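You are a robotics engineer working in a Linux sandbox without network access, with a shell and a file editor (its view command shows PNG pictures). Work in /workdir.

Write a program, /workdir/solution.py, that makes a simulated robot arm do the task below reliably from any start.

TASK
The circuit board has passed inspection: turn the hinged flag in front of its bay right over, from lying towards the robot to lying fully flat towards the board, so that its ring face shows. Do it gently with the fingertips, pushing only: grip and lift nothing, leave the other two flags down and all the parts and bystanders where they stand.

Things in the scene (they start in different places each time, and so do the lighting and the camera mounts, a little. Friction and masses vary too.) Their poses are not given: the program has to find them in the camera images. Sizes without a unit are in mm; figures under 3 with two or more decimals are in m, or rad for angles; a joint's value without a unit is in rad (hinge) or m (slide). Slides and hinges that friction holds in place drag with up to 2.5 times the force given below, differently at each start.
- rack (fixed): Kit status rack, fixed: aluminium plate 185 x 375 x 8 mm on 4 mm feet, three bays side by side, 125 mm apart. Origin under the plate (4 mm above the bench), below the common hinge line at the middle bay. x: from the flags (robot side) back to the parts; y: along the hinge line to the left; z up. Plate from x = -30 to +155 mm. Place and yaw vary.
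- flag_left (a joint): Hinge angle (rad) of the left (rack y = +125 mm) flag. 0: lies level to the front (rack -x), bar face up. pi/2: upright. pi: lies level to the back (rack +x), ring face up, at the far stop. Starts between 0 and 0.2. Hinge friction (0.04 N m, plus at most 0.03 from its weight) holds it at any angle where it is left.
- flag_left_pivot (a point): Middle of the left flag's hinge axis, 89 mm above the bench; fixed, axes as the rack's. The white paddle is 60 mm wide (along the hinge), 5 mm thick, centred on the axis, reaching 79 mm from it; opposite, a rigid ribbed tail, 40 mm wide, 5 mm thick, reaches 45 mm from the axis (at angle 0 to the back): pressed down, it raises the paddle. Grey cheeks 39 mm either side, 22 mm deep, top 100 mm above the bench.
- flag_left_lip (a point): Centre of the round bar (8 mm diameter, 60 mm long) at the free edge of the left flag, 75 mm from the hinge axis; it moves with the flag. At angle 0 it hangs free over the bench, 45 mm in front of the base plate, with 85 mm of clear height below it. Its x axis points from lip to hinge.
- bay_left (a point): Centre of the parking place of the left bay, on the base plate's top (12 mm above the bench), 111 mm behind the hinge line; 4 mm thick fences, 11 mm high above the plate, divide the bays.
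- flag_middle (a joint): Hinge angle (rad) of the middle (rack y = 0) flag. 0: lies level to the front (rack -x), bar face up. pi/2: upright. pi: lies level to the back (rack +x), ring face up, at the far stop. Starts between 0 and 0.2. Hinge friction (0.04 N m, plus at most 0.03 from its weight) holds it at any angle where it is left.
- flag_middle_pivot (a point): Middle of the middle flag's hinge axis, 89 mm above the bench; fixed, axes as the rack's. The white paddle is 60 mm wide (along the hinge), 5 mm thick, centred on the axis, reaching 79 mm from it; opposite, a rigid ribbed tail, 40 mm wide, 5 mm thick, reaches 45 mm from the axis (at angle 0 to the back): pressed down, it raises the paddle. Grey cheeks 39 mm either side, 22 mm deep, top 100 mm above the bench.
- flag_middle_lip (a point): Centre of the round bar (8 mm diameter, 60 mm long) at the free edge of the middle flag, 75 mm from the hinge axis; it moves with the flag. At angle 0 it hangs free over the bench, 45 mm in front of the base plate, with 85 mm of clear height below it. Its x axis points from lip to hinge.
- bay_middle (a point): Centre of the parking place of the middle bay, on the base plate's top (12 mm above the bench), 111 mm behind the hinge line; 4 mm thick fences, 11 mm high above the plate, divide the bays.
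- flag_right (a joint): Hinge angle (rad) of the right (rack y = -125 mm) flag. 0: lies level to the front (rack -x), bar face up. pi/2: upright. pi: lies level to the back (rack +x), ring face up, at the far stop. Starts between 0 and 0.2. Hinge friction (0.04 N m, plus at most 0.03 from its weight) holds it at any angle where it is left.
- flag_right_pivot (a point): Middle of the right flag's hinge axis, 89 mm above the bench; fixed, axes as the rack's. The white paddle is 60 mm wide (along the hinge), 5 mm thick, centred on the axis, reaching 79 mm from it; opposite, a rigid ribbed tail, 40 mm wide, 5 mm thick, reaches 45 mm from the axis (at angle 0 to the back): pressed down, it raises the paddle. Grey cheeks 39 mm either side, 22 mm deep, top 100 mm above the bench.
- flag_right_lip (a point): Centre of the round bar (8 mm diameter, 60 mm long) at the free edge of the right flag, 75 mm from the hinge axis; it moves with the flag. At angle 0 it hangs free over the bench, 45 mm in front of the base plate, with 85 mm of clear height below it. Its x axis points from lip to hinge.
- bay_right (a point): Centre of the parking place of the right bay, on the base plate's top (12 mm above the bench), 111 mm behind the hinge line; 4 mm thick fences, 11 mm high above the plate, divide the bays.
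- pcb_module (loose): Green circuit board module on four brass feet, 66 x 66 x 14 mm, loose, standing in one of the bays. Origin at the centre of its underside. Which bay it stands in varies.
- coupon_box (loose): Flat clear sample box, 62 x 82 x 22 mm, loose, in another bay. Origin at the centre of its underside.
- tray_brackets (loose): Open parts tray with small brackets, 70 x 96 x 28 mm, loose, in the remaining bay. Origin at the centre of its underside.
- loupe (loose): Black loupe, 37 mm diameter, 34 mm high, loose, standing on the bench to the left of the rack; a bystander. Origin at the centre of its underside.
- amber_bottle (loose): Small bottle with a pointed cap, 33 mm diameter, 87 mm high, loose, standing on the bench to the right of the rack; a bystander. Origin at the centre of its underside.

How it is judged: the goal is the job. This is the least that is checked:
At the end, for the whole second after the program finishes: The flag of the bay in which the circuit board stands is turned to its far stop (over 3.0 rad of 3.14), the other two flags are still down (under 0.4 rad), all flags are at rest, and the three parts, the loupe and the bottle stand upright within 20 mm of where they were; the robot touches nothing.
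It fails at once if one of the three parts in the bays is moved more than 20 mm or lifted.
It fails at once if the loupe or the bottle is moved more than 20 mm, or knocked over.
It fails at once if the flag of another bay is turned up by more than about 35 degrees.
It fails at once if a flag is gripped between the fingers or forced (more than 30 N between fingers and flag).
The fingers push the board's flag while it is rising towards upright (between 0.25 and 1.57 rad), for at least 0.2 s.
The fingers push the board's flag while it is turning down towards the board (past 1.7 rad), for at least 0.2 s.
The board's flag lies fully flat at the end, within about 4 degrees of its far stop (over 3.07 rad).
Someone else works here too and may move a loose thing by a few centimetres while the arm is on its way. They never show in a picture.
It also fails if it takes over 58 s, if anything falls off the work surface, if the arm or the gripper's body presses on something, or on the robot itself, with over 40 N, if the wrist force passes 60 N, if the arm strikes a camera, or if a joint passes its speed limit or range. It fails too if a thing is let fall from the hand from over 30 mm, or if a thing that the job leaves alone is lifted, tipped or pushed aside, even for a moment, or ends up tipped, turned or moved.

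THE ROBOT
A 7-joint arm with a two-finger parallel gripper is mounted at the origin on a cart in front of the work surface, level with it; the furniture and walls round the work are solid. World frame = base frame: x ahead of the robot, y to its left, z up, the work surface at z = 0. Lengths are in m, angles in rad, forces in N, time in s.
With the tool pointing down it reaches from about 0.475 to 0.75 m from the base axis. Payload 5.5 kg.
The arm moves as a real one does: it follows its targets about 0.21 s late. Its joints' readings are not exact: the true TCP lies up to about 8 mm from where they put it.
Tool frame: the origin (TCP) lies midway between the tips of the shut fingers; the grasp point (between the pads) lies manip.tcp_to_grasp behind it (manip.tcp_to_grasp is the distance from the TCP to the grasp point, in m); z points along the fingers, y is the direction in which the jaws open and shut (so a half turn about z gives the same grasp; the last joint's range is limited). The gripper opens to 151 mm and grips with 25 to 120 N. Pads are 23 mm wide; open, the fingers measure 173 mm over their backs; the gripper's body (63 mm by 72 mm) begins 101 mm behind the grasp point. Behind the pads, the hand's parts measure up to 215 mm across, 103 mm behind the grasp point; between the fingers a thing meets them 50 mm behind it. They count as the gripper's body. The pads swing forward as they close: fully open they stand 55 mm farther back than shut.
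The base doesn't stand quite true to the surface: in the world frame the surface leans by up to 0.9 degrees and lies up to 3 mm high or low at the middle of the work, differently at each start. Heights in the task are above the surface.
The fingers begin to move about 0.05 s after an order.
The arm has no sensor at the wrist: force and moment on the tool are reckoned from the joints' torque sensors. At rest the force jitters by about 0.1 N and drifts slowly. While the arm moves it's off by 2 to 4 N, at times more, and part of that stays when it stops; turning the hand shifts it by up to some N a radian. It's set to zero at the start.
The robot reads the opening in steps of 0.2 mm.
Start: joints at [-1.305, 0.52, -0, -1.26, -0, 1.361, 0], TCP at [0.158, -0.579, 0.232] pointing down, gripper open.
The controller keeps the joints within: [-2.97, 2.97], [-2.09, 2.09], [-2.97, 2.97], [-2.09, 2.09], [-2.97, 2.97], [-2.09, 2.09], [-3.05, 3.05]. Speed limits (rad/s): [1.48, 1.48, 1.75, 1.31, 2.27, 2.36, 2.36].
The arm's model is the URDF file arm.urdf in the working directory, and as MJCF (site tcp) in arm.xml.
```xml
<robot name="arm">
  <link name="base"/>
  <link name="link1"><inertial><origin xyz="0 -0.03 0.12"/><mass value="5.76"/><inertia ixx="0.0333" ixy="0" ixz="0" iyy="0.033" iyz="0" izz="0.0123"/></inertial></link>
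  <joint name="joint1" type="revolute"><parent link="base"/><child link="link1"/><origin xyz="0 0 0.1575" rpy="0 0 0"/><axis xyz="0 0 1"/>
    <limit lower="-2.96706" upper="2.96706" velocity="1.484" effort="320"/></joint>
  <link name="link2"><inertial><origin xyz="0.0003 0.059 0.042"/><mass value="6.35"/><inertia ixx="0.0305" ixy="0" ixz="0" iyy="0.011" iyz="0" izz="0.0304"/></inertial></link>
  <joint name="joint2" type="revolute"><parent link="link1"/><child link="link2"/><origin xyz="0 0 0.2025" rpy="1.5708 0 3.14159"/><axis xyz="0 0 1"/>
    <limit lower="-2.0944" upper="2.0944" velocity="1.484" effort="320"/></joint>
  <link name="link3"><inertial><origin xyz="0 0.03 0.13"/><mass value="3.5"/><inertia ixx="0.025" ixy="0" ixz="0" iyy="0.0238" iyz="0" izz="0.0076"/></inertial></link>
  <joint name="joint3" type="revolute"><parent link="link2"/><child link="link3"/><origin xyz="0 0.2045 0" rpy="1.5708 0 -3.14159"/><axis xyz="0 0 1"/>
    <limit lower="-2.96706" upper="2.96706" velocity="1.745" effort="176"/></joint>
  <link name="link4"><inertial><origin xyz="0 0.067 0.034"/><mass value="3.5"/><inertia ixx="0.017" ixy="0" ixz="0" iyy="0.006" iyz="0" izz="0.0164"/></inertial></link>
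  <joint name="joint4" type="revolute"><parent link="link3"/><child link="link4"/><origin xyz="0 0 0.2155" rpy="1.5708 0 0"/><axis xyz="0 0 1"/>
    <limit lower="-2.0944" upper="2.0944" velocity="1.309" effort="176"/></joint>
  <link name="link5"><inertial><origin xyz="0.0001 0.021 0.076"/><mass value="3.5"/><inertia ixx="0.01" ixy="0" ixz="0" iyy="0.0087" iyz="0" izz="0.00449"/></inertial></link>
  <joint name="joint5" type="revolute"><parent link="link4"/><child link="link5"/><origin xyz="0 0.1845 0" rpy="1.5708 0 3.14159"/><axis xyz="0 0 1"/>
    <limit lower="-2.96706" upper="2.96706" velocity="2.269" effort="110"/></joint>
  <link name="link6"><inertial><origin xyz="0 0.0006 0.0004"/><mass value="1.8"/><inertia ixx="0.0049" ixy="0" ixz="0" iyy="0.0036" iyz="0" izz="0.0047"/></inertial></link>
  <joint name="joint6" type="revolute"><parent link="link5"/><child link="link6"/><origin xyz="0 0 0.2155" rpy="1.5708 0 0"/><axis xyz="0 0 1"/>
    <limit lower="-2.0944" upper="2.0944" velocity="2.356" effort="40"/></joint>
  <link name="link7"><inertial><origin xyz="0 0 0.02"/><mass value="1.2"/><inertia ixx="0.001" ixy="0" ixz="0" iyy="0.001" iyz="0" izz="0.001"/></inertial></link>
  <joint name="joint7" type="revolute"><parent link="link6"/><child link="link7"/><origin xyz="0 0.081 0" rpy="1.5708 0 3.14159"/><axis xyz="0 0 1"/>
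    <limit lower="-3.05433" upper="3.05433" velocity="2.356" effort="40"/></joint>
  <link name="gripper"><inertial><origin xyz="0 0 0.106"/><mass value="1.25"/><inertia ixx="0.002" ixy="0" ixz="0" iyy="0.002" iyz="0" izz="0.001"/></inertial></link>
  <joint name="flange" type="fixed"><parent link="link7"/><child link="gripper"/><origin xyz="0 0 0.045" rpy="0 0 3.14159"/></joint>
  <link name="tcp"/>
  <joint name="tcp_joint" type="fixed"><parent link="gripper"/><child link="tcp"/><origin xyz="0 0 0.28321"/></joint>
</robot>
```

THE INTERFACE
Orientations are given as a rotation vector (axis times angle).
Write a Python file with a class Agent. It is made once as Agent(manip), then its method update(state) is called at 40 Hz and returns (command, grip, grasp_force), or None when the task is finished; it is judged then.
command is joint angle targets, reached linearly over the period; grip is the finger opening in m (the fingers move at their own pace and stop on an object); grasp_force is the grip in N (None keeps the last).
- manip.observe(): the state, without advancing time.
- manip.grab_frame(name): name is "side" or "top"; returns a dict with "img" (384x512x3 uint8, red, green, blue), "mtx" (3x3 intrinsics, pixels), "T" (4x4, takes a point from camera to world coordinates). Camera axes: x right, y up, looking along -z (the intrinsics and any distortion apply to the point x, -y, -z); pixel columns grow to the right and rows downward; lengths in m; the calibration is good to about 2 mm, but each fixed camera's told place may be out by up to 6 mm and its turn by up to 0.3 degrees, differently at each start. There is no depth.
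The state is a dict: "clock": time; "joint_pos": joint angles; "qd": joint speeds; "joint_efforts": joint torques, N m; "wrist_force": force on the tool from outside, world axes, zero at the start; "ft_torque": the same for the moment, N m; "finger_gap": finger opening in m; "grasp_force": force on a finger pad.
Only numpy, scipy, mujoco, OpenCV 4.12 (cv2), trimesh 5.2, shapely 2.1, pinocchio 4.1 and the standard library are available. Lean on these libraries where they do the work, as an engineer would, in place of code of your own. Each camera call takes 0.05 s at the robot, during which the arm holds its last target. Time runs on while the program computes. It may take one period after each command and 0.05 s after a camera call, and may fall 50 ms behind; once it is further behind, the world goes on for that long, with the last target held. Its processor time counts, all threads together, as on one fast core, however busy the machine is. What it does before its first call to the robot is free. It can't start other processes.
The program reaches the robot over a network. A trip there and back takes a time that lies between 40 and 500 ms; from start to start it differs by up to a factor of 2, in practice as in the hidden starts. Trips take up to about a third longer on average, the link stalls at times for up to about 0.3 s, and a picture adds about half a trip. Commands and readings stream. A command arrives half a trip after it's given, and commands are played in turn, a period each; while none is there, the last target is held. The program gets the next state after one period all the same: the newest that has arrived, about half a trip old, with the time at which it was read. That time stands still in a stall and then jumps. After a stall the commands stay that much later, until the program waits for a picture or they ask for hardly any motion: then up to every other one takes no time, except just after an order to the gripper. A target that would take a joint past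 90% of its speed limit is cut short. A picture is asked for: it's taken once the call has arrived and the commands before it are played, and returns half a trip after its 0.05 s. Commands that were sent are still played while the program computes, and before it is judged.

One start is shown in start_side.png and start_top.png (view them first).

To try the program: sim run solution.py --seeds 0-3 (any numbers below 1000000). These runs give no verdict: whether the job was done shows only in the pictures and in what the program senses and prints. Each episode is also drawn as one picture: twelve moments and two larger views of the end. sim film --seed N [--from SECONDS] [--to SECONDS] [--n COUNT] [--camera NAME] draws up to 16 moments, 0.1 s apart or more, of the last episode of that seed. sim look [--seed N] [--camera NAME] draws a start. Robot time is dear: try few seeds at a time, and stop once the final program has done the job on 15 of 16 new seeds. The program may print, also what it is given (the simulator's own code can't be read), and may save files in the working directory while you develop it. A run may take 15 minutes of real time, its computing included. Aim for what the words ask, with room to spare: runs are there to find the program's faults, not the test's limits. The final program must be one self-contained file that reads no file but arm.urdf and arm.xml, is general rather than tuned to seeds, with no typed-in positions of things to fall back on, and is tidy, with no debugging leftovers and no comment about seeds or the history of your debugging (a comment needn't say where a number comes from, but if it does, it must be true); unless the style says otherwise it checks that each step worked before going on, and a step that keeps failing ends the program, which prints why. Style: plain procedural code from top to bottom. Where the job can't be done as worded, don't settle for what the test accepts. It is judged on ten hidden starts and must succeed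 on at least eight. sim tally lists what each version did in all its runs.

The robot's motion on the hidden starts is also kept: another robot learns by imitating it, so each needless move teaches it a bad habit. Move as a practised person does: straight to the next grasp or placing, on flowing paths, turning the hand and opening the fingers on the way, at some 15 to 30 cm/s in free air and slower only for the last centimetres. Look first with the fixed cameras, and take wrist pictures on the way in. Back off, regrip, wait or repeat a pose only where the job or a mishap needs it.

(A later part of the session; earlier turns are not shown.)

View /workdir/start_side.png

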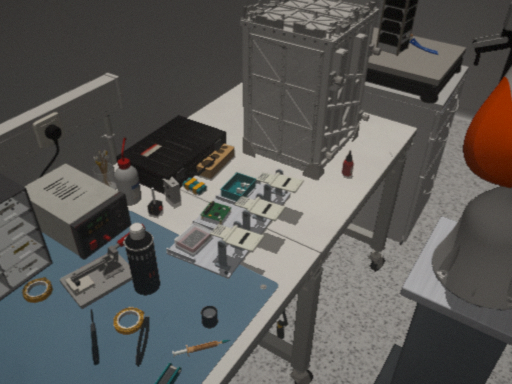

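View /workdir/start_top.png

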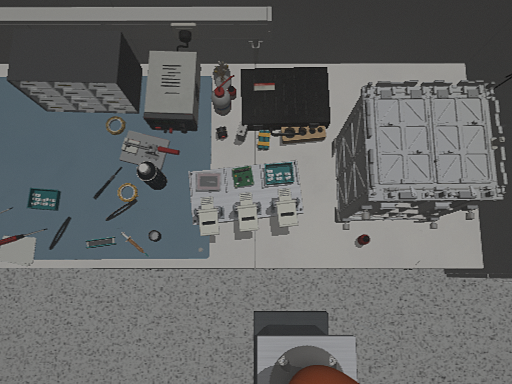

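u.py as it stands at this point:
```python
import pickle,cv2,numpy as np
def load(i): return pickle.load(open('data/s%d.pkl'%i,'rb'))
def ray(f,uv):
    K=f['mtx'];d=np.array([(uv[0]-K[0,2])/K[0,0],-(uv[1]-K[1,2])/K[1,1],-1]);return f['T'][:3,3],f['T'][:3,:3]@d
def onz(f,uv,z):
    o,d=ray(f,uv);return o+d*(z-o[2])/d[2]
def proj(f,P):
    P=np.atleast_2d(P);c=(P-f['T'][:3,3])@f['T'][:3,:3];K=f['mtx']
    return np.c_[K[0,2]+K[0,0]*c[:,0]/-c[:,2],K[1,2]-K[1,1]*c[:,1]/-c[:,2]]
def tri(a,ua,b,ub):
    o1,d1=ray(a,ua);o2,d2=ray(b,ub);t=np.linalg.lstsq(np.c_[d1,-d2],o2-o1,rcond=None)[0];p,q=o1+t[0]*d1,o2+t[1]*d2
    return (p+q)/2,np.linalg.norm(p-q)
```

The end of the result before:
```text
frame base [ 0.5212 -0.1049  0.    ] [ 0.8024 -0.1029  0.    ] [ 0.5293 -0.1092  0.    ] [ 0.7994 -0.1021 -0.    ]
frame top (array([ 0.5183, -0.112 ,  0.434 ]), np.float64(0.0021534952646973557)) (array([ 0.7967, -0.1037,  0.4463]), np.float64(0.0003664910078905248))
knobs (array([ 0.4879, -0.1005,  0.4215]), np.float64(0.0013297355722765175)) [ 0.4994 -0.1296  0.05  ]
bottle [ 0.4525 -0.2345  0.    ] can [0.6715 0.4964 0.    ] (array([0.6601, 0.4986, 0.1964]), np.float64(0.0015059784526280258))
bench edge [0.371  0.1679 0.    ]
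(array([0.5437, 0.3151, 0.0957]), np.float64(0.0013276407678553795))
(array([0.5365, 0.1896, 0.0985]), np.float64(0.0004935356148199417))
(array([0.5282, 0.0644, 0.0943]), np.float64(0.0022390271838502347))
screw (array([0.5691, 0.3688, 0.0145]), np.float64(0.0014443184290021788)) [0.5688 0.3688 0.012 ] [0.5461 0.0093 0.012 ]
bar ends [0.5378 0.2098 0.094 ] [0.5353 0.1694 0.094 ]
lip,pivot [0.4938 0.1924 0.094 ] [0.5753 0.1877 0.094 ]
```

```bash
cd /workdir; cat > per.py <<'E'
import itertools, cv2, numpy as np
from scipy.optimize import least_squares
PITCH=.125; HINGE_Z=.089; BAR_R=.040; HALF_T=.0025; BAYS=(1,0,-1)
def project(frame, points):
    c=(np.asarray(points)-frame['T'][:3,3])@frame['T'][:3,:3]
    p=(c*(1,-1,-1))@frame['mtx'].T
    return p[...,:2]/p[...,2:]
def on_plane(frame,pixels,z):
    px=np.asarray(pixels,float)
    rays=(np.c_[px,np.ones(len(px))]@np.linalg.inv(frame['mtx']).T*(1,-1,-1))@frame['T'][:3,:3].T
    o=frame['T'][:3,3]
    return o+rays*((z-o[2])/rays[:,2:])
def darkness(frame):
    g=cv2.cvtColor(frame['img'],cv2.COLOR_RGB2GRAY)
    bg=cv2.morphologyEx(g,cv2.MORPH_CLOSE,np.ones((7,7),np.uint8)).astype(float)
    return 1-g/np.maximum(bg,1)
def bar_candidates(frame):
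    d=darkness(frame)
    n,lab,st,_=cv2.connectedComponentsWithStats((d>.5).astype(np.uint8))
    out=[]
    for i in range(1,n):
        if not 15<=st[i,4]<=120: continue
        v,u=np.nonzero(lab==i)
        P=on_plane(frame,np.c_[u,v],HINGE_Z+.006)[:,:2]
        w,V=np.linalg.eigh(np.cov(P.T)); size=np.sqrt(12*np.abs(w))
        if .030<size[1]<.052 and .004<size[0]<.015:
            out.append((np.average(np.c_[u,v],0,d[v,u]),P.mean(0),V[:,1],size))
    return out
def find_bars(frame):
    best=None
    for a,b,c in itertools.permutations(bar_candidates(frame),3):
        span=a[1]-c[1]
        if span[1]<=0: continue
        L=np.linalg.norm(span)
        e=abs(L-2*PITCH)+np.linalg.norm(b[1]-(a[1]+c[1])/2)
        if e<.03 and min(abs(k[2]@span)/L for k in (a,b,c))>.95 and (best is None or e<best[0]): best=(e,a,b,c)
    return best
def bars_world(p):
    x,y,z,yaw=p[:4];th=p[4:7]
    l=np.c_[-BAR_R*np.cos(th)+HALF_T*np.sin(th),PITCH*np.array(BAYS),BAR_R*np.sin(th)+HALF_T*np.cos(th)]
    c,s=np.cos(yaw),np.sin(yaw)
    return l@np.array([[c,s,0],[-s,c,0],[0,0,1]])+(x,y,z)
def fit(d):
    px=[np.array([k[0] for k in find_bars(d[c])[1:]]) for c in ('top','side')]
    P=on_plane(d['top'],px[0],HINGE_Z)
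    def res(p):
        W=bars_world(p)
        return np.r_[((project(d['top'],W+p[7:10])-px[0])/.25).ravel(),((project(d['side'],W+p[10:13])-px[1])/.25).ravel(),(p[2]-HINGE_Z)/.002,(p[4:7]-.1)/.06,p[7:]/.004]
    return least_squares(res,np.r_[P[1,0]+BAR_R,P[1,1],HINGE_Z,0,.1,.1,.1,np.zeros(6)],x_scale=.01)
E
python3 - <<'E'
from u import load
from per import *
np.set_printoptions(precision=4,suppress=True,linewidth=170)
acc={}
for i in range(12):
    d=load(i)
    r=fit(d);p=r.x
    print(i,[len(bar_candidates(d[c])) for c in d],np.mean([k[3] for k in find_bars(d['top'])[1:]],0),p[:7],p[7:]*1000,round(r.cost,1))
    c,s=np.cos(p[3]),np.sin(p[3]);R=np.array([[c,s,0],[-s,c,0],[0,0,1]])
    for cam,off in (('top',p[7:10]),('side',p[10:13])):
      for k,b in enumerate(BAYS):
        a,y=np.meshgrid(np.arange(-60,100,.25)/1e3,np.arange(-60,60,.25)/1e3,indexing='ij');th=p[4+k]
        L=np.stack([-a*np.cos(th),y+b*PITCH,a*np.sin(th)+.0025],-1)
        uv=project(d[cam],L@R+p[:3]+off).astype(np.float32)
        acc.setdefault(cam,[]).append(cv2.remap(d[cam]['img'],uv[...,0],uv[...,1],cv2.INTER_CUBIC))
    a,y=np.meshgrid(np.arange(-60,180,.375)/1e3,np.arange(-200,200,.5)/1e3,indexing='ij')
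    uv=project(d['top'],np.stack([a,y,a*0-.077],-1)@R+p[:3]+p[7:10]).astype(np.float32)
    acc.setdefault('pl',[]).append(cv2.remap(d['top']['img'],uv[...,0],uv[...,1],cv2.INTER_CUBIC))
ims=[np.mean(acc[k],0).astype(np.uint8)[...,::-1].copy() for k in ('top','side','pl')]
for im in ims[:2]:
    for a in (-45,0,40,79): cv2.line(im,(0,(a+60)*4),(60,(a+60)*4),(0,0,255),1);cv2.line(im,(420,(a+60)*4),(480,(a+60)*4),(0,0,255),1)
for a in (-30,155): cv2.line(ims[2],(0,int((a+60)/.375)),(60,int((a+60)/.375)),(0,0,255),1)
cv2.imwrite('z.png',np.hstack(ims))
E
```

View /workdir/z.png

```text
0 [15, 10] [0.0097 0.0406] [ 0.5754  0.1132  0.0886 -0.1154  0.0436  0.1367  0.1063] [ 3.0272 -1.4556  2.1351 -3.0272  1.4556 -3.57  ] 2.4
1 [15, 10] [0.0098 0.0415] [0.5651 0.1982 0.0894 0.1072 0.1504 0.0935 0.0708] [-0.3138  3.1029 -0.5144  0.3138 -3.1029  2.1852] 1.4
2 [15, 11] [0.0096 0.0416] [ 0.5633  0.1188  0.0888 -0.0979  0.1746  0.0521  0.0642] [-1.4815 -2.4362  3.2848  1.4815  2.4362 -3.9983] 3.7
3 [17, 11] [0.0091 0.0403] [0.5481 0.1046 0.0893 0.0223 0.1145 0.08   0.1261] [-0.595  -1.2569  1.3772  0.595   1.2569 -0.1415] 1.5
4 [19, 11] [0.0095 0.0407] [ 0.5858  0.1434  0.0889 -0.1002  0.067   0.0742  0.156 ] [-2.2234 -0.1908 -1.6841  2.2234  0.1908  1.2991] 1.8
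5 [24, 19] [0.0092 0.04  ] [ 0.5821  0.175   0.0888 -0.0524  0.1728  0.0137  0.1104] [-1.1903  0.8176  0.3621  1.1903 -0.8176 -1.0518] 2.6
6 [9, 12] [0.0089 0.0403] [ 0.5713  0.1209  0.0904 -0.0331  0.118   0.058   0.1863] [-0.4844 -1.6069  3.7401  0.4844  1.6069  1.7331] 4.5
7 [17, 14] [0.0096 0.0409] [ 0.5751  0.1876  0.0895 -0.0646  0.0933  0.143   0.09  ] [-0.6001 -0.6756  1.5575  0.6001  0.6756  0.2891] 1.5
8 [20, 14] [0.0097 0.0398] [0.5586 0.1939 0.0894 0.0643 0.0611 0.1182 0.1355] [ 0.9276  2.4036 -1.2975 -0.9276 -2.4036  2.818 ] 1.6
9 [22, 10] [0.0098 0.0403] [0.5907 0.119  0.0875 0.069  0.1228 0.0846 0.04  ] [ 2.2543 -1.9338  0.6873 -2.2543  1.9338 -6.5153] 4.3
10 [18, 9] [0.0096 0.0389] [ 0.5898  0.109   0.0884 -0.087   0.0729  0.1414  0.0587] [-0.5439 -1.455   0.1578  0.5439  1.455  -2.6065] 2.0
11 [15, 9] [0.0098 0.0405] [ 0.5506  0.1421  0.0895 -0.1078  0.0342  0.1367  0.1488] [-7.9906 -2.5726 -0.3905  7.9906  2.5726  2.3169] 6.6
```

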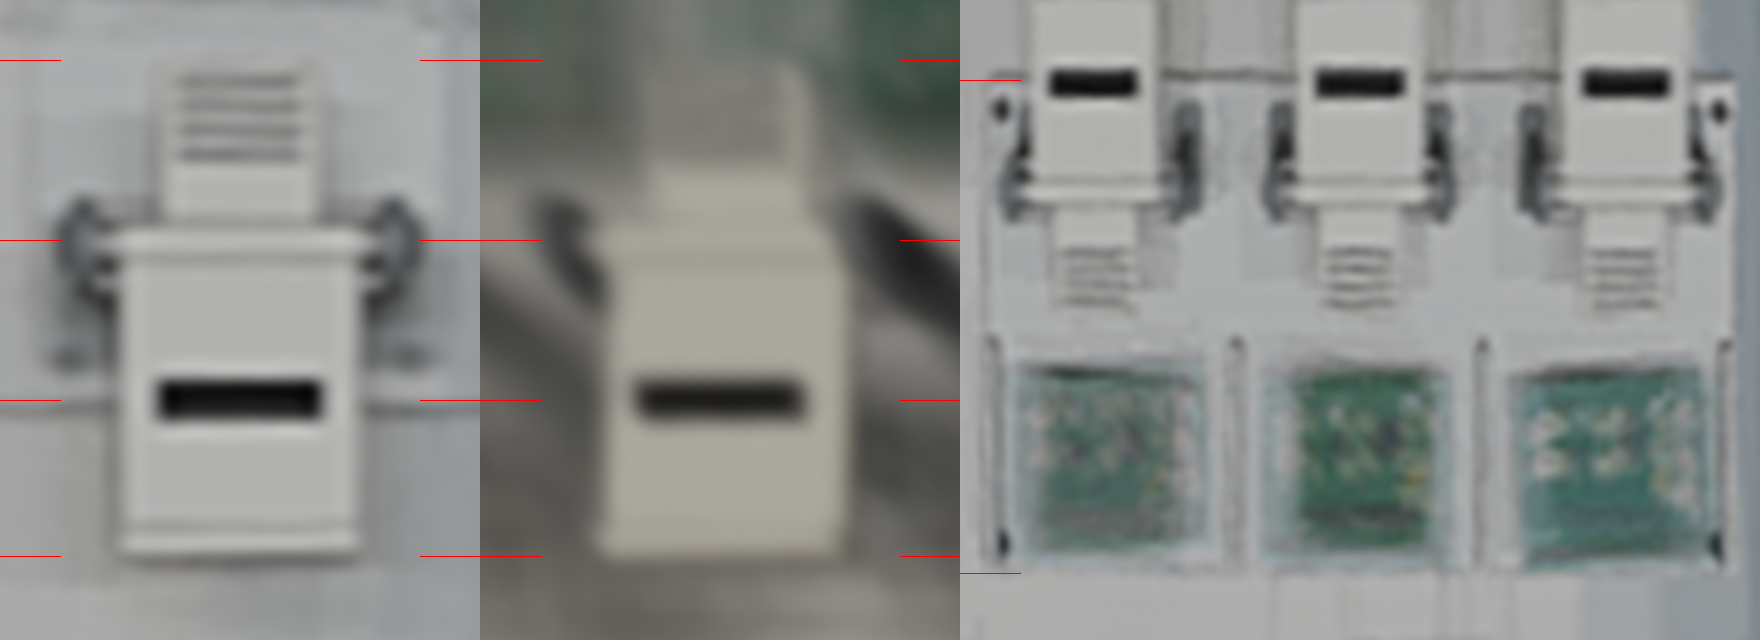

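```bash
cd /workdir; python3 - <<'E'
import mujoco,numpy as np
np.set_printoptions(precision=3,suppress=True)
m=mujoco.MjModel.from_xml_path('arm.xml');d=mujoco.MjData(m)
d.qpos[:]=[-1.305,.52,0,-1.26,0,1.361,0];mujoco.mj_forward(m,d);print(d.site_xpos,d.site_xmat.reshape(3,3))
from u import load
from per import *
for i in range(12):
    D=load(i);p=fit(D).x;c,s=np.cos(p[3]),np.sin(p[3]);R=np.array([[c,s,0],[-s,c,0],[0,0,1]])
    o=[]
    for cam in D:
      hsv=cv2.cvtColor(D[cam]['img'],cv2.COLOR_RGB2HSV)
      for b in BAYS:
        a,y=np.meshgrid(np.arange(70,150,2)/1e3,np.arange(-55,55,2)/1e3)
        uv=np.rint(project(D[cam],np.stack([a,y+b*PITCH,a*0-.067],-1)@R+p[:3])).astype(int)
        h=hsv[uv[...,1],uv[...,0]].reshape(-1,3);k=h[:,1]>80
        o.append('%3d/%.2f'%(np.median(h[k,0]) if k.sum()>50 else -1,k.mean()))
    print(i,*o)
E
cat > exp.py <<'E'
import sys; sys.path.insert(0,'/workdir')
import pickle,time,os,mujoco
from scipy.spatial.transform import Rotation as Rot
from scipy.interpolate import BSpline
exec(open('/workdir/per.py').read())
np.set_printoptions(precision=4,suppress=True,linewidth=170)
DT=.025
M=mujoco.MjModel.from_xml_path('arm.xml');D=mujoco.MjData(M)
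def fk(q):
    D.qpos[:]=q;mujoco.mj_kinematics(M,D);mujoco.mj_comPos(M,D);return D.site_xpos[0].copy(),Rot.from_matrix(D.site_xmat[0].reshape(3,3))
def ik(q,p,R):
    q=q.copy();J=np.zeros((6,7));f=[0,1,3,4,5,6]
    for _ in range(4):
        a,B=fk(q);mujoco.mj_jacSite(M,D,J[:3],J[3:],0)
        q[f]+=np.linalg.solve(J[:,f],np.r_[p-a,(R*B.inv()).as_rotvec()])
    return q
def timed(P,V,n=13):
    P=np.array(P);t=np.r_[0,np.cumsum(np.linalg.norm(np.diff(P,axis=0),axis=1)/V)]
    T=np.arange(-n+1,t[-1]/DT+n)*DT;w=np.hanning(n+2)[1:-1];w/=w.sum()
    return np.stack([np.convolve(np.interp(T,t,P[:,k]),w,'valid') for k in range(3)],1)
def run(m):
    log=[];pics={}
    d={c:m.grab_frame(c) for c in ('top','side')};pics['start']=d
    p=fit(d).x;Ry=Rot.from_euler('z',p[3]);piv=p[:3]
    W=lambda x,z: piv+Ry.apply([x/1e3,0,z/1e3])
    st=m.observe();q=st['joint_pos'].copy();p0,R0=fk(q)
    R1=Ry*Rot.from_euler('y',np.pi)
    if (R1*R0.inv()).magnitude()>2: R1=R1*Rot.from_euler('z',np.pi)
    def go(P,tag,Rs=None):
        nonlocal q,st
        for i,x in enumerate(P):
            q=ik(q,x,R1 if Rs is None else Rs[i]);st=yield q,0.,25.
            log.append((tag,x,fk(st['joint_pos'])[0],st))
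    def snap(n): pics[n]={c:m.grab_frame(c) for c in ('side','top')}
    ctrl=np.array([p0,[.33,-.25,.27],[.34,piv[1],.27],W(-120,150),W(41,110),W(41,25)])
    P=BSpline([0,0,0,0,.33,.66,1,1,1,1],ctrl,3)(np.linspace(0,1,60))
    P=timed(P,.27);s=np.clip(np.linspace(0,1.3,len(P)),0,1);s=s*s*(3-2*s)
    yield from go(P,'transit',Rot.from_rotvec(np.outer(s,(R1*R0.inv()).as_rotvec()))*R0)
    yield from go([P[-1]]*15,'hold');snap('above')
    P=timed([W(41,25),W(41,3),W(31,-32)],.05)
    yield from go(P,'press');yield from go([P[-1]]*15,'hold');snap('pressed')
    P=timed([W(31,-32),W(40,70),W(10,105),W(-60,100),W(-88,60),W(-88,12)],.2)
    yield from go(P,'hop');yield from go([P[-1]]*15,'hold');snap('front')
    arc=[W(-15.5-75*np.cos(a),75*np.sin(a)-18) for a in np.linspace(.45,np.pi/2,10)]+[W(-11.5+57*np.sin(a),57*np.cos(a)) for a in np.linspace(.1,1.25,10)]
    P=timed([W(-88,12)]+arc,.08)
    yield from go(P,'sweep');yield from go([P[-1]]*15,'hold');snap('near')
    x=P[-1];f0=st['wrist_force'][2]
    for i in range(220):
        x=x-[0,0,.006*DT];yield from go([x],'seat')
        if st['wrist_force'][2]-f0>8:break
    yield from go([x]*15,'hold');snap('seated')
    yield from go(timed([x,W(30,90)],.15),'leave');yield from go([W(30,90)]*15,'hold');snap('end')
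    pickle.dump((p,log,pics),open('/workdir/data/exp.pkl','wb'))
class Agent:
    def __init__(s,m): s.g=run(m);s.first=True
    def update(s,st):
        try:
            if s.first: s.first=False;return next(s.g)
            return s.g.send(st)
        except StopIteration: return None
E
sim run exp.py --seeds 0; ls pics
```

```text
[[ 0.158 -0.579  0.232]] [[ 0.263 -0.965  0.   ]
 [-0.965 -0.263 -0.001]
 [ 0.001 -0.    -1.   ]]
0  -1/0.00  71/0.35  91/0.50  -1/0.00  70/0.37  90/0.81
1  70/0.34  89/0.55  -1/0.00  68/0.40  88/0.67  -1/0.02
2  90/0.56  71/0.35  -1/0.00  90/0.70  69/0.38  -1/0.00
3  92/0.53  -1/0.00  71/0.34  90/0.70  -1/0.00  70/0.38
4  71/0.34  91/0.54  -1/0.00  68/0.32  88/0.67  -1/0.00
5  -1/0.00  70/0.34  90/0.55  -1/0.00  67/0.40  88/0.72
6  92/0.44  71/0.27  -1/0.00  92/0.69  70/0.38  -1/0.00
7  91/0.56  -1/0.00  71/0.36  90/0.70  -1/0.00  68/0.35
8  88/0.50  69/0.35  -1/0.00  86/0.60  63/0.31  -1/0.00
9  71/0.34  -1/0.00  91/0.56  67/0.29  -1/0.00  89/0.60
10  91/0.42  69/0.27  -1/0.00  85/0.52  60/0.21  -1/0.00
11  -1/0.00  91/0.54  72/0.35  -1/0.00  89/0.51  66/0.21
seed 0: stopped at 17.65 s: the force at the wrist passed 60 N (17.65 s)
  peaks (forces smoothed over 0.04 s; joint_speed as a share of its limit): {'wrist_N': 60.1, 'joint_speed': 0.69}
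seed 0 drawn, picture: /workdir/pics/film_15_0.png
1 run
film_15_0.png
```

View /workdir/pics/film_15_0.png

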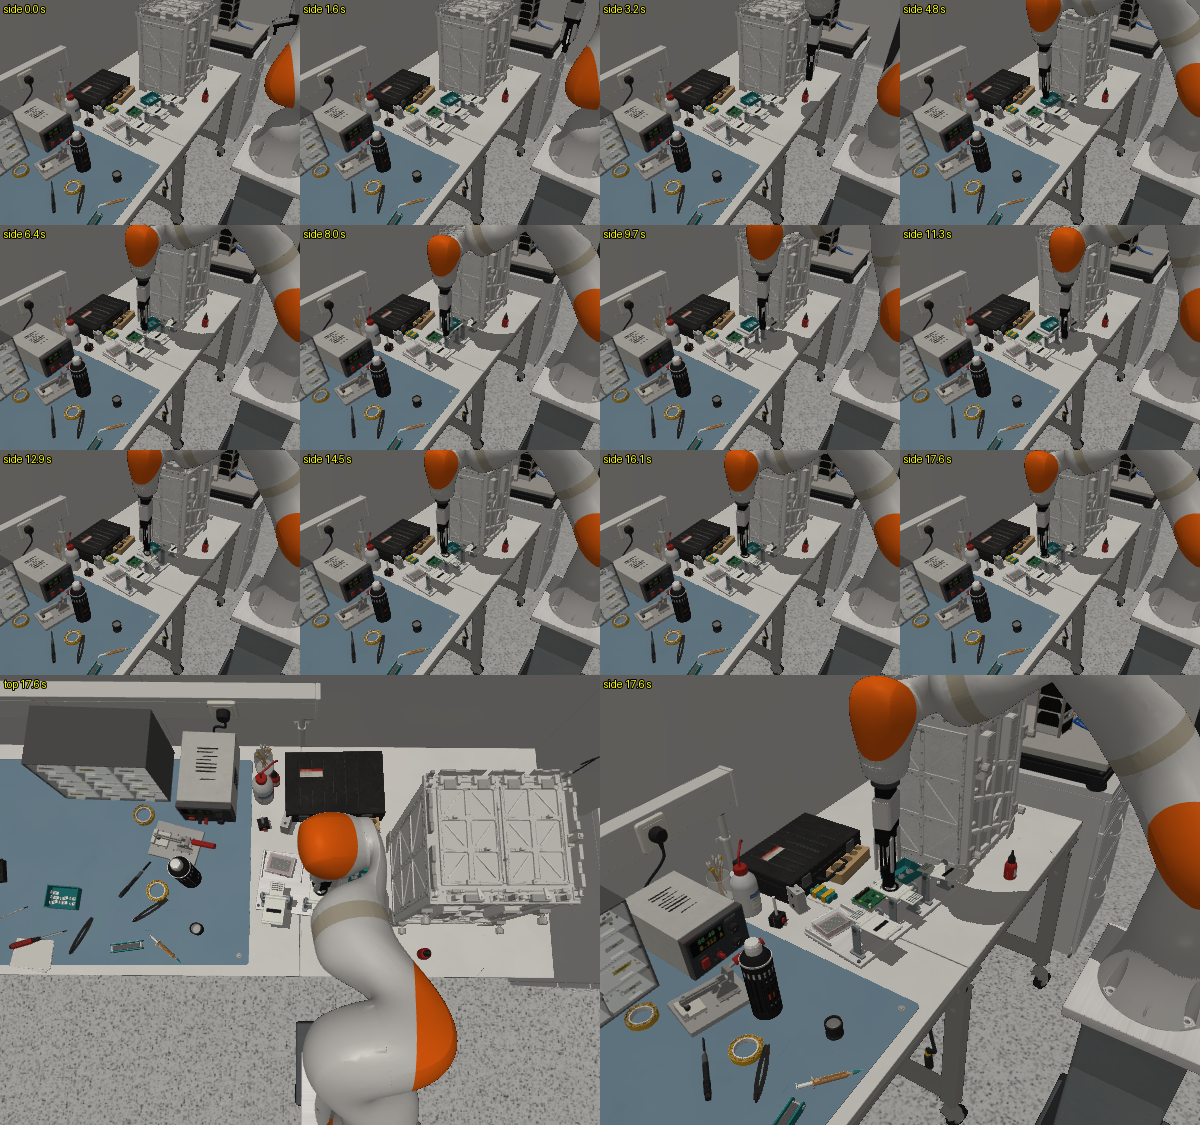

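```bash
cd /workdir; python3 - <<'E'
s=open('exp.py').read()
s=s.replace("""    for i in range(220):
        x=x-[0,0,.006*DT];yield from go([x],'seat')
        if st['wrist_force'][2]-f0>8:break
""","""    pickle.dump((p,log,pics),open('/workdir/data/exp.pkl','wb'))
    for i in range(600):
        x=x-[0,0,(.006 if i<70 else .002)*DT];yield from go([x],'seat')
        if i==75: f0=st['wrist_force'][2]
        if i>75 and st['wrist_force'][2]-f0>4:break
""")
open('exp.py','w').write(s)
E
sim run exp.py --seeds 0; python3 -c "import matplotlib" ; cat > show.py <<'E'
import pickle,numpy as np,cv2
from scipy.spatial.transform import Rotation as Rot
np.set_printoptions(precision=2,suppress=True,linewidth=170)
p,log,pics=pickle.load(open('data/exp.pkl','rb'))
R=Rot.from_euler('z',p[3]).inv()
last=None
for i,(tag,x,a,st) in enumerate(log):
    n={'transit':12,'hop':6,'seat':10}.get(tag,3)
    if i%n==0 or (tag=='seat' and log[min(i+25,len(log)-1)][0]!='seat'): print(i,tag,'%.3f'%st['clock'],R.apply(x-p[:3])*1e3,R.apply(a-p[:3])*1e3,st['wrist_force'],'%.4f'%st['finger_gap'])
ims=[cv2.resize(pics[k]['side']['img'][90:240,200:340,::-1],None,fx=3.4,fy=3.4,interpolation=cv2.INTER_CUBIC) for k in pics]
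while len(ims)<8: ims.append(ims[0]*0)
cv2.imwrite('z.png',np.vstack([np.hstack(ims[:4]),np.hstack(ims[4:])]))
E
python3 show.py
```

View /workdir/z.png

```text
seed 0: ran (23.0 s)
  peaks (forces smoothed over 0.04 s; joint_speed as a share of its limit): {'wrist_N': 25.0, 'joint_speed': 0.69}
seed 0 drawn, picture: /workdir/pics/film_16_0.png
1 run
0 transit 0.417 [-335.34 -735.63  143.36] [-335.34 -735.63  143.36] [-0.19 -0.02 -0.07] 0.1509
12 transit 0.717 [-321.33 -697.84  147.38] [-335.21 -735.25  143.39] [-0.36 -0.47 -0.24] 0.1343
24 transit 1.033 [-294.89 -621.67  155.05] [-322.71 -702.51  147.02] [ 0.09 -0.74 -0.4 ] 0.0778
36 transit 1.308 [-271.33 -544.5   162.02] [-299.53 -638.47  153.87] [-0.62 -0.24  0.44] 0.0339
48 transit 1.633 [-251.07 -466.33  168.13] [-273.39 -555.37  161.5 ] [ 1.59 -0.59 -0.4 ] 0.0000
60 transit 1.933 [-234.61 -387.19  173.15] [-252.59 -477.22  167.63] [ 2.44 -0.63 -0.7 ] 0.0000
72 transit 2.208 [-222.43 -307.22  176.76] [-236.78 -404.78  172.31] [ 0.82 -0.66 -0.66] 0.0000
84 transit 2.533 [-214.66 -226.63  178.46] [-222.7  -318.29  176.36] [ 2.05 -3.2  -0.09] 0.0000
96 transit 2.833 [-209.69 -145.8   177.5 ] [-214.27 -237.89  178.23] [ 2.78 -4.14 -0.27] 0.0000
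108 transit 3.133 [-196.57  -66.5   172.25] [-208.77 -157.39  177.57] [ 3.01 -5.31 -1.26] 0.0000
120 transit 3.433 [-144.42  -12.72  157.22] [-200.96  -93.24  174.48] [ 1.01 -4.52 -0.93] 0.0000
132 transit 3.733 [-67.25  -2.7  136.38] [-174.97  -45.8   167.58] [ 1.68 -3.21 -1.57] 0.0000
144 transit 4.033 [  4.66  -0.39 101.22] [-118.21  -15.98  153.52] [ 1.3  -2.3   0.13] 0.0000
156 transit 4.333 [39.79 -0.   35.9 ] [-44.62  -3.17 127.85] [ 2.2  -3.78 -0.91] -0.0000
165 hold 4.558 [41. -0. 25.] [ 3.09 -0.18 92.31] [ 3.87 -4.02  0.09] -0.0000
168 hold 4.625 [41. -0. 25.] [13.18  0.1  79.45] [ 2.82 -4.55 -0.34] -0.0000
171 hold 4.683 [41. -0. 25.] [20.2   0.21 68.61] [ 2.7  -4.43 -0.97] -0.0000
174 hold 4.775 [41. -0. 25.] [28.17  0.23 54.07] [ 3.12 -4.91 -1.69] 0.0000
177 hold 4.858 [41. -0. 25.] [32.87  0.18 44.26] [ 2.75 -4.8  -1.98] -0.0000
180 press 5.400 [41. -0. 25.] [40.36  0.03 26.7 ] [ 1.75 -4.5  -0.66] 0.0000
183 press 5.483 [41.   -0.   24.84] [40.42  0.03 26.57] [ 1.88 -4.65 -0.41] 0.0000
186 press 5.550 [41.   -0.   23.71] [40.45  0.03 26.52] [ 1.89 -4.87 -0.14] 0.0000
189 press 5.592 [41.   -0.   21.09] [40.46  0.03 26.47] [ 1.5  -4.74 -0.46] 0.0000
192 press 5.675 [41.  -0.  17.5] [40.55  0.03 26.27] [ 2.04 -4.79 -0.22] 0.0000
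195 press 5.767 [41.   -0.   13.75] [40.67  0.02 25.86] [ 1.9  -4.75 -0.47] 0.0000
198 press 5.850 [41. -0. 10.] [40.78  0.01 25.21] [ 1.99 -4.58 -0.3 ] -0.0000
201 press 5.925 [40.93 -0.    6.26] [40.87  0.02 24.13] [ 2.3  -4.76 -0.21] -0.0000
204 press 6.008 [40.57 -0.    2.56] [40.94  0.02 22.25] [ 2.2  -4.41 -0.33] 0.0000
207 press 6.083 [39.8   0.   -1.08] [40.97  0.02 19.97] [ 2.28 -3.93 -0.83] 0.0000
210 press 6.158 [38.8  -0.   -4.69] [41.    0.02 17.27] [ 2.38 -3.88 -0.82] 0.0000
213 press 6.233 [37.77 -0.   -8.3 ] [40.99  0.02 14.23] [ 2.74 -4.67 -0.75] 0.0000
216 press 6.292 [ 36.74  -0.   -11.9 ] [40.91  0.04 11.7 ] [ 2.89 -4.37 -0.96] 0.0000
219 press 6.383 [ 35.71  -0.   -15.51] [40.59  0.06  7.56] [ 3.24 -4.07 -0.6 ] 0.0000
222 press 6.442 [ 34.68  -0.   -19.12] [40.27  0.03  4.86] [ 3.   -4.   -0.59] -0.0000
225 press 6.533 [ 33.65  -0.   -22.72] [39.54  0.02  0.55] [ 2.89 -4.46 -0.3 ] 0.0000
228 press 6.592 [ 32.63  -0.   -26.31] [38.97  0.03 -2.23] [ 2.71 -3.89 -0.35] 0.0000
231 press 6.675 [ 31.72   0.   -29.46] [38.17  0.05 -6.11] [ 2.77 -3.57  3.11] -0.0000
234 press 6.758 [ 31.18   0.   -31.38] [ 37.27   0.06 -10.01] [ 2.33 -3.31  3.01] 0.0000
237 press 6.833 [ 31.01   0.   -31.96] [ 36.18   0.08 -13.61] [ 0.97 -3.12  3.01] 0.0000
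240 hold 6.892 [ 31.  -0. -32.] [ 35.44   0.08 -16.39] [ 1.61 -3.09  3.64] 0.0000
243 hold 6.983 [ 31.  -0. -32.] [ 34.34   0.09 -20.54] [ 1.58 -3.2   3.17] 0.0000
246 hold 7.042 [ 31.  -0. -32.] [ 33.77   0.09 -22.88] [ 2.07 -3.57  2.72] 0.0000
249 hold 7.133 [ 31.  -0. -32.] [ 32.86   0.06 -25.97] [ 1.96 -3.28  2.68] -0.0000
252 hold 7.208 [ 31.  -0. -32.] [ 32.35   0.06 -27.81] [ 2.42 -3.21  2.55] -0.0000
258 hop 7.817 [ 31.06  -0.   -31.35] [ 31.32   0.05 -31.49] [ 3.7  -3.42  2.1 ] -0.0000
264 hop 7.958 [ 32.38  -0.   -16.41] [ 31.3    0.05 -31.53] [ 3.58 -3.65  2.14] -0.0000
270 hop 8.117 [34.96 -0.   12.83] [ 31.22  -0.   -30.89] [ 3.34 -3.48 -1.59] -0.0000
276 hop 8.242 [37.58 -0.   42.71] [ 31.39  -0.05 -27.14] [ 2.38 -3.93 -1.74] -0.0000
282 hop 8.392 [35.33 -0.   71.02] [ 32.7    0.04 -14.44] [ 1.78 -4.38 -1.05] 0.0000
288 hop 8.517 [18.46  0.   93.99] [34.47  0.14  2.03] [ 2.69 -4.45 -1.25] -0.0000
294 hop 8.692 [ -6.64   0.   103.39] [36.37  0.27 31.01] [ 2.43 -4.36 -0.14] 0.0000
300 hop 8.867 [-36.35   0.   101.63] [32.66  0.28 57.48] [ 3.49 -3.94 -0.68] -0.0000
306 hop 9.000 [-62.52   0.    92.86] [22.91  0.34 75.92] [ 2.92 -5.13  0.72] 0.0000
312 hop 9.167 [-80.2    0.    70.04] [ 2.43  0.56 90.97] [ 3.08 -4.35  0.33] 0.0000
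318 hop 9.292 [-87.75   0.    42.42] [-16.65   0.75  95.54] [ 3.42 -4.54  1.13] 0.0000
324 hop 9.450 [-88.     0.    17.43] [-40.68   0.93  91.82] [ 2.03 -4.14  0.38] 0.0000
330 hop 9.592 [-88.   0.  12.] [-58.73   0.96  79.44] [ 1.84 -4.24  0.6 ] 0.0000
333 hold 9.692 [-88.   0.  12.] [-68.15   0.92  66.74] [ 2.05 -5.3   0.  ] 0.0000
336 hold 9.758 [-88.   0.  12.] [-72.87   0.84  57.37] [ 2.28 -5.24 -0.5 ] 0.0000
339 hold 9.842 [-88.   0.  12.] [-77.39   0.72  46.06] [ 2.88 -4.7   0.07] 0.0000
342 hold 9.917 [-88.   0.  12.] [-80.38   0.58  37.33] [ 2.55 -4.81  0.68] 0.0000
345 hold 9.992 [-88.   0.  12.] [-82.6    0.45  30.36] [ 1.91 -5.46  0.03] 0.0000
348 sweep 10.592 [-87.99   0.    12.01] [-87.34   0.07  14.3 ] [ 3.13 -4.1   0.46] -0.0000
351 sweep 10.667 [-87.47   0.    12.3 ] [-87.35   0.06  14.22] [ 3.11 -4.16  0.44] 0.0000
354 sweep 10.742 [-85.46   0.    13.79] [-87.37   0.07  14.16] [ 3.03 -4.32  0.53] 0.0000
357 sweep 10.808 [-82.2    0.    17.17] [-87.41   0.06  13.99] [ 2.95 -4.2   0.67] 0.0000
360 sweep 10.883 [-78.78   0.    21.85] [-87.47   0.06  13.68] [ 2.8  -4.04  0.89] 0.0000
363 sweep 10.967 [-75.36   0.    26.74] [-87.4    0.01  13.44] [ 2.72 -4.01  0.36] 0.0000
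366 sweep 11.042 [-71.59  -0.    31.39] [-86.99   0.02  13.56] [ 2.57 -4.05  0.09] 0.0000
369 sweep 11.125 [-67.46   0.    35.71] [-85.85   0.02  14.46] [ 2.29 -4.38 -0.51] 0.0000
372 sweep 11.192 [-63.    0.   39.7] [-84.43   0.03  15.89] [ 2.05 -4.16 -0.79] 0.0000
375 sweep 11.275 [-58.23   0.    43.31] [-82.19   0.03  18.39] [ 1.01 -4.45 -1.39] 0.0000
378 sweep 11.342 [-53.19   0.    46.53] [-80.     0.05  20.94] [ 1.13 -3.94 -1.62] 0.0000
381 sweep 11.408 [-47.91   0.    49.34] [-77.44   0.08  23.85] [ 1.54 -4.18 -1.3 ] 0.0000
384 sweep 11.475 [-42.42   0.    51.71] [-74.52   0.1   27.02] [ 1.76 -4.02 -1.96] -0.0000
387 sweep 11.567 [-36.76  -0.    53.64] [-70.02   0.13  31.54] [ 2.06 -3.52 -1.32] 0.0000
390 sweep 11.633 [-30.96   0.    55.11] [-66.41   0.14  34.81] [ 1.61 -3.86 -0.34] 0.0000
393 sweep 11.717 [-25.07  -0.    56.12] [-61.6    0.16  38.72] [ 1.7  -3.72 -1.41] -0.0000
396 sweep 11.792 [-19.11   0.    56.67] [-56.94   0.17  42.02] [ 2.2  -3.77 -1.99] -0.0000
399 sweep 11.867 [-13.12   0.    56.81] [-51.95   0.18  45.04] [ 1.68 -3.84 -2.2 ] -0.0000
402 sweep 11.950 [-7.15 -0.   56.54] [-46.12   0.2   47.99] [ 3.15 -3.74 -1.95] -0.0000
405 sweep 12.025 [-1.23 -0.   55.76] [-40.66   0.21  50.23] [ 2.13 -4.7  -2.35] -0.0000
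408 sweep 12.092 [ 4.58  0.   54.37] [-35.66   0.22  51.88] [ 2.41 -3.86 -1.58] -0.0000
411 sweep 12.175 [10.21 -0.   52.38] [-29.27   0.22  53.47] [ 1.85 -4.04 -2.33] -0.0000
414 sweep 12.250 [15.59 -0.   49.81] [-23.4    0.23  54.44] [ 1.47 -3.16 -1.53] -0.0000
417 sweep 12.292 [20.68  0.   46.68] [-20.12   0.22  54.78] [ 0.89 -3.03 -1.55] -0.0000
420 sweep 12.392 [25.41  0.   43.04] [-12.27   0.22  54.98] [ 0.2  -3.22 -0.88] -0.0000
423 sweep 12.475 [29.73  0.   38.92] [-5.73  0.22 54.44] [ 1.   -3.35 -0.58] -0.0000
426 sweep 12.542 [33.59 -0.   34.37] [-0.59  0.19 53.5 ] [ 1.5  -3.41 -0.84] -0.0000
429 sweep 12.608 [36.96  0.   29.44] [ 4.46  0.19 52.17] [ 1.76 -3.22 -0.51] -0.0000
432 sweep 12.692 [39.74 -0.   24.36] [10.55  0.19 49.87] [ 1.31 -3.29 -0.56] -0.0000
435 sweep 12.775 [41.62 -0.   20.3 ] [16.31  0.18 46.88] [ 1.9  -2.55 -0.39] -0.0000
438 sweep 12.833 [42.44 -0.   18.35] [20.15  0.18 44.46] [ 2.4  -3.23  0.25] -0.0000
441 sweep 12.900 [42.59 -0.   17.98] [24.18  0.17 41.24] [ 1.94 -3.49  0.27] -0.0000
444 hold 13.000 [42.59 -0.   17.97] [29.62  0.14 35.86] [ 2.45 -4.08  0.47] -0.0000
447 hold 13.075 [42.59 -0.   17.97] [33.03  0.12 31.77] [ 2.9  -3.96  0.34] -0.0000
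450 hold 13.142 [42.59 -0.   17.97] [35.5   0.08 28.45] [ 2.53 -4.3   0.33] -0.0000
453 hold 13.192 [42.59 -0.   17.97] [37.01  0.06 26.32] [ 2.4  -3.93  0.46] -0.0000
456 hold 13.283 [42.59 -0.   17.97] [39.07  0.04 23.28] [ 1.77 -5.18 -0.03] -0.0000
460 seat 13.858 [42.59 -0.   17.52] [42.19  0.01 18.43] [ 0.61 -4.64  0.41] -0.0000
470 seat 14.117 [42.59 -0.   16.02] [42.29  0.01 18.19] [ 0.89 -4.66  0.67] -0.0000
480 seat 14.342 [42.59 -0.   14.52] [42.46  0.01 17.36] [ 0.92 -4.51  0.73] -0.0000
490 seat 14.608 [42.59 -0.   13.02] [42.65  0.03 15.96] [ 2.07 -4.87  1.05] -0.0000
500 seat 14.867 [42.59 -0.   11.52] [42.72  0.03 14.46] [ 2.32 -4.7   0.75] 0.0000
510 seat 15.108 [42.59 -0.   10.02] [42.73  0.02 13.01] [ 2.54 -4.86  0.76] 0.0000
520 seat 15.358 [42.59 -0.    8.52] [42.74  0.01 11.56] [ 2.48 -5.25  0.95] 0.0000
530 seat 15.617 [42.59 -0.    7.32] [42.73  0.03 10.01] [ 2.74 -5.44  0.99] 0.0000
540 seat 15.858 [42.59 -0.    6.82] [42.74  0.02  8.6 ] [ 2.66 -5.02  0.62] 0.0000
550 seat 16.117 [42.59 -0.    6.32] [42.74  0.03  7.57] [ 2.75 -4.55  0.53] 0.0000
560 seat 16.367 [42.59 -0.    5.82] [42.74  0.03  6.91] [ 2.6  -4.65  0.89] 0.0000
570 seat 16.617 [42.59 -0.    5.32] [42.75  0.03  6.4 ] [ 2.86 -4.54  0.82] 0.0000
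580 seat 16.850 [42.59 -0.    4.82] [42.75  0.03  5.98] [ 2.74 -4.19  0.61] 0.0000
590 seat 17.117 [42.59 -0.    4.32] [42.76  0.03  5.45] [ 3.   -4.53  0.71] 0.0000
600 seat 17.367 [42.59 -0.    3.82] [42.76  0.03  4.96] [ 2.88 -4.68  0.5 ] 0.0000
610 seat 17.608 [42.59 -0.    3.32] [42.75  0.03  4.47] [ 2.56 -4.69  0.24] 0.0000
620 seat 17.867 [42.59 -0.    2.82] [42.76  0.03  3.96] [ 2.59 -4.95  0.2 ] 0.0000
630 seat 18.117 [42.59 -0.    2.32] [42.77  0.03  3.46] [ 3.04 -4.6   0.33] 0.0000
638 seat 18.308 [42.59 -0.    1.92] [42.76  0.03  3.07] [ 2.83 -5.05  0.42] 0.0000
639 seat 18.333 [42.59 -0.    1.87] [42.77  0.04  3.02] [ 3.07 -5.08  0.13] 0.0000
640 seat 18.358 [42.59 -0.    1.82] [42.76  0.04  2.98] [ 2.89 -4.83  0.24] 0.0000
641 seat 18.375 [42.59 -0.    1.77] [42.76  0.04  2.94] [ 2.79 -4.76  0.28] 0.0000
642 seat 18.375 [42.59 -0.    1.72] [42.76  0.04  2.94] [ 2.79 -4.76  0.28] 0.0000
643 seat 18.375 [42.59 -0.    1.67] [42.76  0.04  2.94] [ 2.79 -4.76  0.28] 0.0000
644 seat 18.375 [42.59 -0.    1.62] [42.76  0.04  2.94] [ 2.79 -4.76  0.28] 0.0000
645 seat 18.467 [42.59 -0.    1.57] [42.78  0.03  2.76] [ 3.11 -5.08  0.15] -0.0000
646 seat 18.500 [42.59 -0.    1.52] [42.77  0.04  2.7 ] [ 2.9  -5.18  0.49] -0.0000
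647 seat 18.525 [42.59 -0.    1.47] [42.78  0.03  2.65] [ 3.04 -5.01  0.64] -0.0000
648 seat 18.550 [42.59 -0.    1.42] [42.78  0.04  2.6 ] [ 3.2  -4.83  0.45] -0.0000
649 seat 18.575 [42.59 -0.    1.37] [42.78  0.05  2.55] [ 3.11 -4.97  0.74] -0.0000
650 seat 18.617 [42.59 -0.    1.32] [42.78  0.04  2.47] [ 2.93 -5.02  0.57] -0.0000
651 seat 18.633 [42.59 -0.    1.27] [42.78  0.05  2.44] [ 3.21 -5.01  0.13] -0.0000
652 seat 18.658 [42.59 -0.    1.22] [42.78  0.04  2.39] [ 3.26 -4.83  0.08] -0.0000
653 seat 18.683 [42.59 -0.    1.17] [42.79  0.05  2.35] [ 2.98 -4.75  0.6 ] -0.0000
654 seat 18.700 [42.59 -0.    1.12] [42.78  0.04  2.32] [ 3.25 -4.9   0.43] -0.0000
655 seat 18.725 [42.59 -0.    1.07] [42.78  0.04  2.26] [ 2.92 -4.76  0.51] -0.0000
656 seat 18.767 [42.59 -0.    1.02] [42.79  0.05  2.2 ] [ 2.89 -4.79  0.53] -0.0000
657 seat 18.792 [42.59 -0.    0.97] [42.79  0.04  2.15] [ 3.08 -4.95  0.73] -0.0000
658 seat 18.817 [42.59 -0.    0.92] [42.79  0.05  2.11] [ 2.67 -4.65  2.33] 0.0000
659 seat 18.833 [42.59 -0.    0.87] [42.8   0.06  2.1 ] [ 2.47 -4.73  3.09] 0.0000
660 seat 18.833 [42.59 -0.    0.82] [42.8   0.06  2.1 ] [ 2.47 -4.73  3.09] 0.0000
661 seat 18.858 [42.59 -0.    0.77] [42.79  0.07  2.08] [ 2.42 -4.74  3.94] 0.0000
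662 seat 18.892 [42.59 -0.    0.72] [42.8   0.06  2.06] [ 2.28 -4.88  5.12] 0.0000
663 hold 18.917 [42.59 -0.    0.72] [42.8   0.06  2.04] [ 1.86 -4.9   5.76] 0.0000
666 hold 18.975 [42.59 -0.    0.72] [42.81  0.07  2.  ] [ 1.26 -5.25  7.84] 0.0000
669 hold 19.083 [42.59 -0.    0.72] [42.82  0.08  1.91] [ 0.55 -5.23 11.87] 0.0000
672 hold 19.158 [42.59 -0.    0.72] [42.83  0.08  1.86] [-0.04 -5.32 14.54] 0.0000
675 hold 19.225 [42.59 -0.    0.72] [42.83  0.08  1.81] [-0.41 -5.44 17.02] 0.0000
678 leave 19.833 [42.59 -0.    0.72] [42.86  0.1   1.67] [-2.23 -5.48 23.87] 0.0000
681 leave 19.925 [42.52 -0.    1.21] [42.86  0.09  1.67] [-2.19 -5.63 23.85] 0.0000
684 leave 19.983 [42.05 -0.    4.54] [42.87  0.08  1.67] [-2.5  -5.7  23.79] 0.0000
687 leave 20.075 [40.95 -0.   12.35] [42.86  0.09  1.68] [-2.3  -5.58 23.93] 0.0000
690 leave 20.133 [39.45 -0.   23.  ] [42.84  0.09  1.7 ] [-2.23 -5.52 22.9 ] 0.0000
693 leave 20.233 [37.88 -0.   34.14] [42.76  0.09  1.97] [ 1.41 -5.38  8.23] 0.0000
696 leave 20.292 [36.31 -0.   45.28] [42.47  0.06  2.59] [ 2.22 -5.13 -1.98] 0.0000
699 leave 20.383 [34.74  0.   56.42] [41.78 -0.01  6.03] [ 2.56 -5.64 -2.  ] -0.0000
702 leave 20.450 [33.16 -0.   67.56] [41.2  -0.   10.45] [ 3.17 -5.18 -2.2 ] -0.0000
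705 leave 20.533 [31.66 -0.   78.23] [40.25  0.03 17.86] [ 3.88 -5.16 -1.73] 0.0000
708 leave 20.600 [30.55  0.   86.09] [39.36  0.06 24.99] [ 3.77 -4.42 -1.23] 0.0000
711 leave 20.658 [30.07  0.   89.49] [38.47  0.08 31.88] [ 4.09 -4.36 -1.99] 0.0000
714 leave 20.758 [30.  0. 90.] [36.87  0.13 44.31] [ 3.1  -4.09 -0.22] -0.0000
717 hold 20.833 [30. -0. 90.] [35.61  0.16 53.75] [ 2.75 -4.62  0.47] 0.0000
720 hold 20.883 [30. -0. 90.] [34.79  0.17 59.82] [ 1.98 -4.42 -0.  ] 0.0000
723 hold 20.958 [30. -0. 90.] [33.65  0.17 67.96] [ 2.67 -4.06 -0.06] 0.0000
726 hold 21.050 [30. -0. 90.] [32.48  0.15 75.71] [ 2.02 -4.2  -0.07] 0.0000
729 hold 21.133 [30. -0. 90.] [31.68  0.11 80.64] [ 2.34 -4.26 -0.22] 0.0000
Traceback (most recent call last):
  File "<string>", line 1, in <module>
    import matplotlib
ModuleNotFoundError: No module named 'matplotlib'
```

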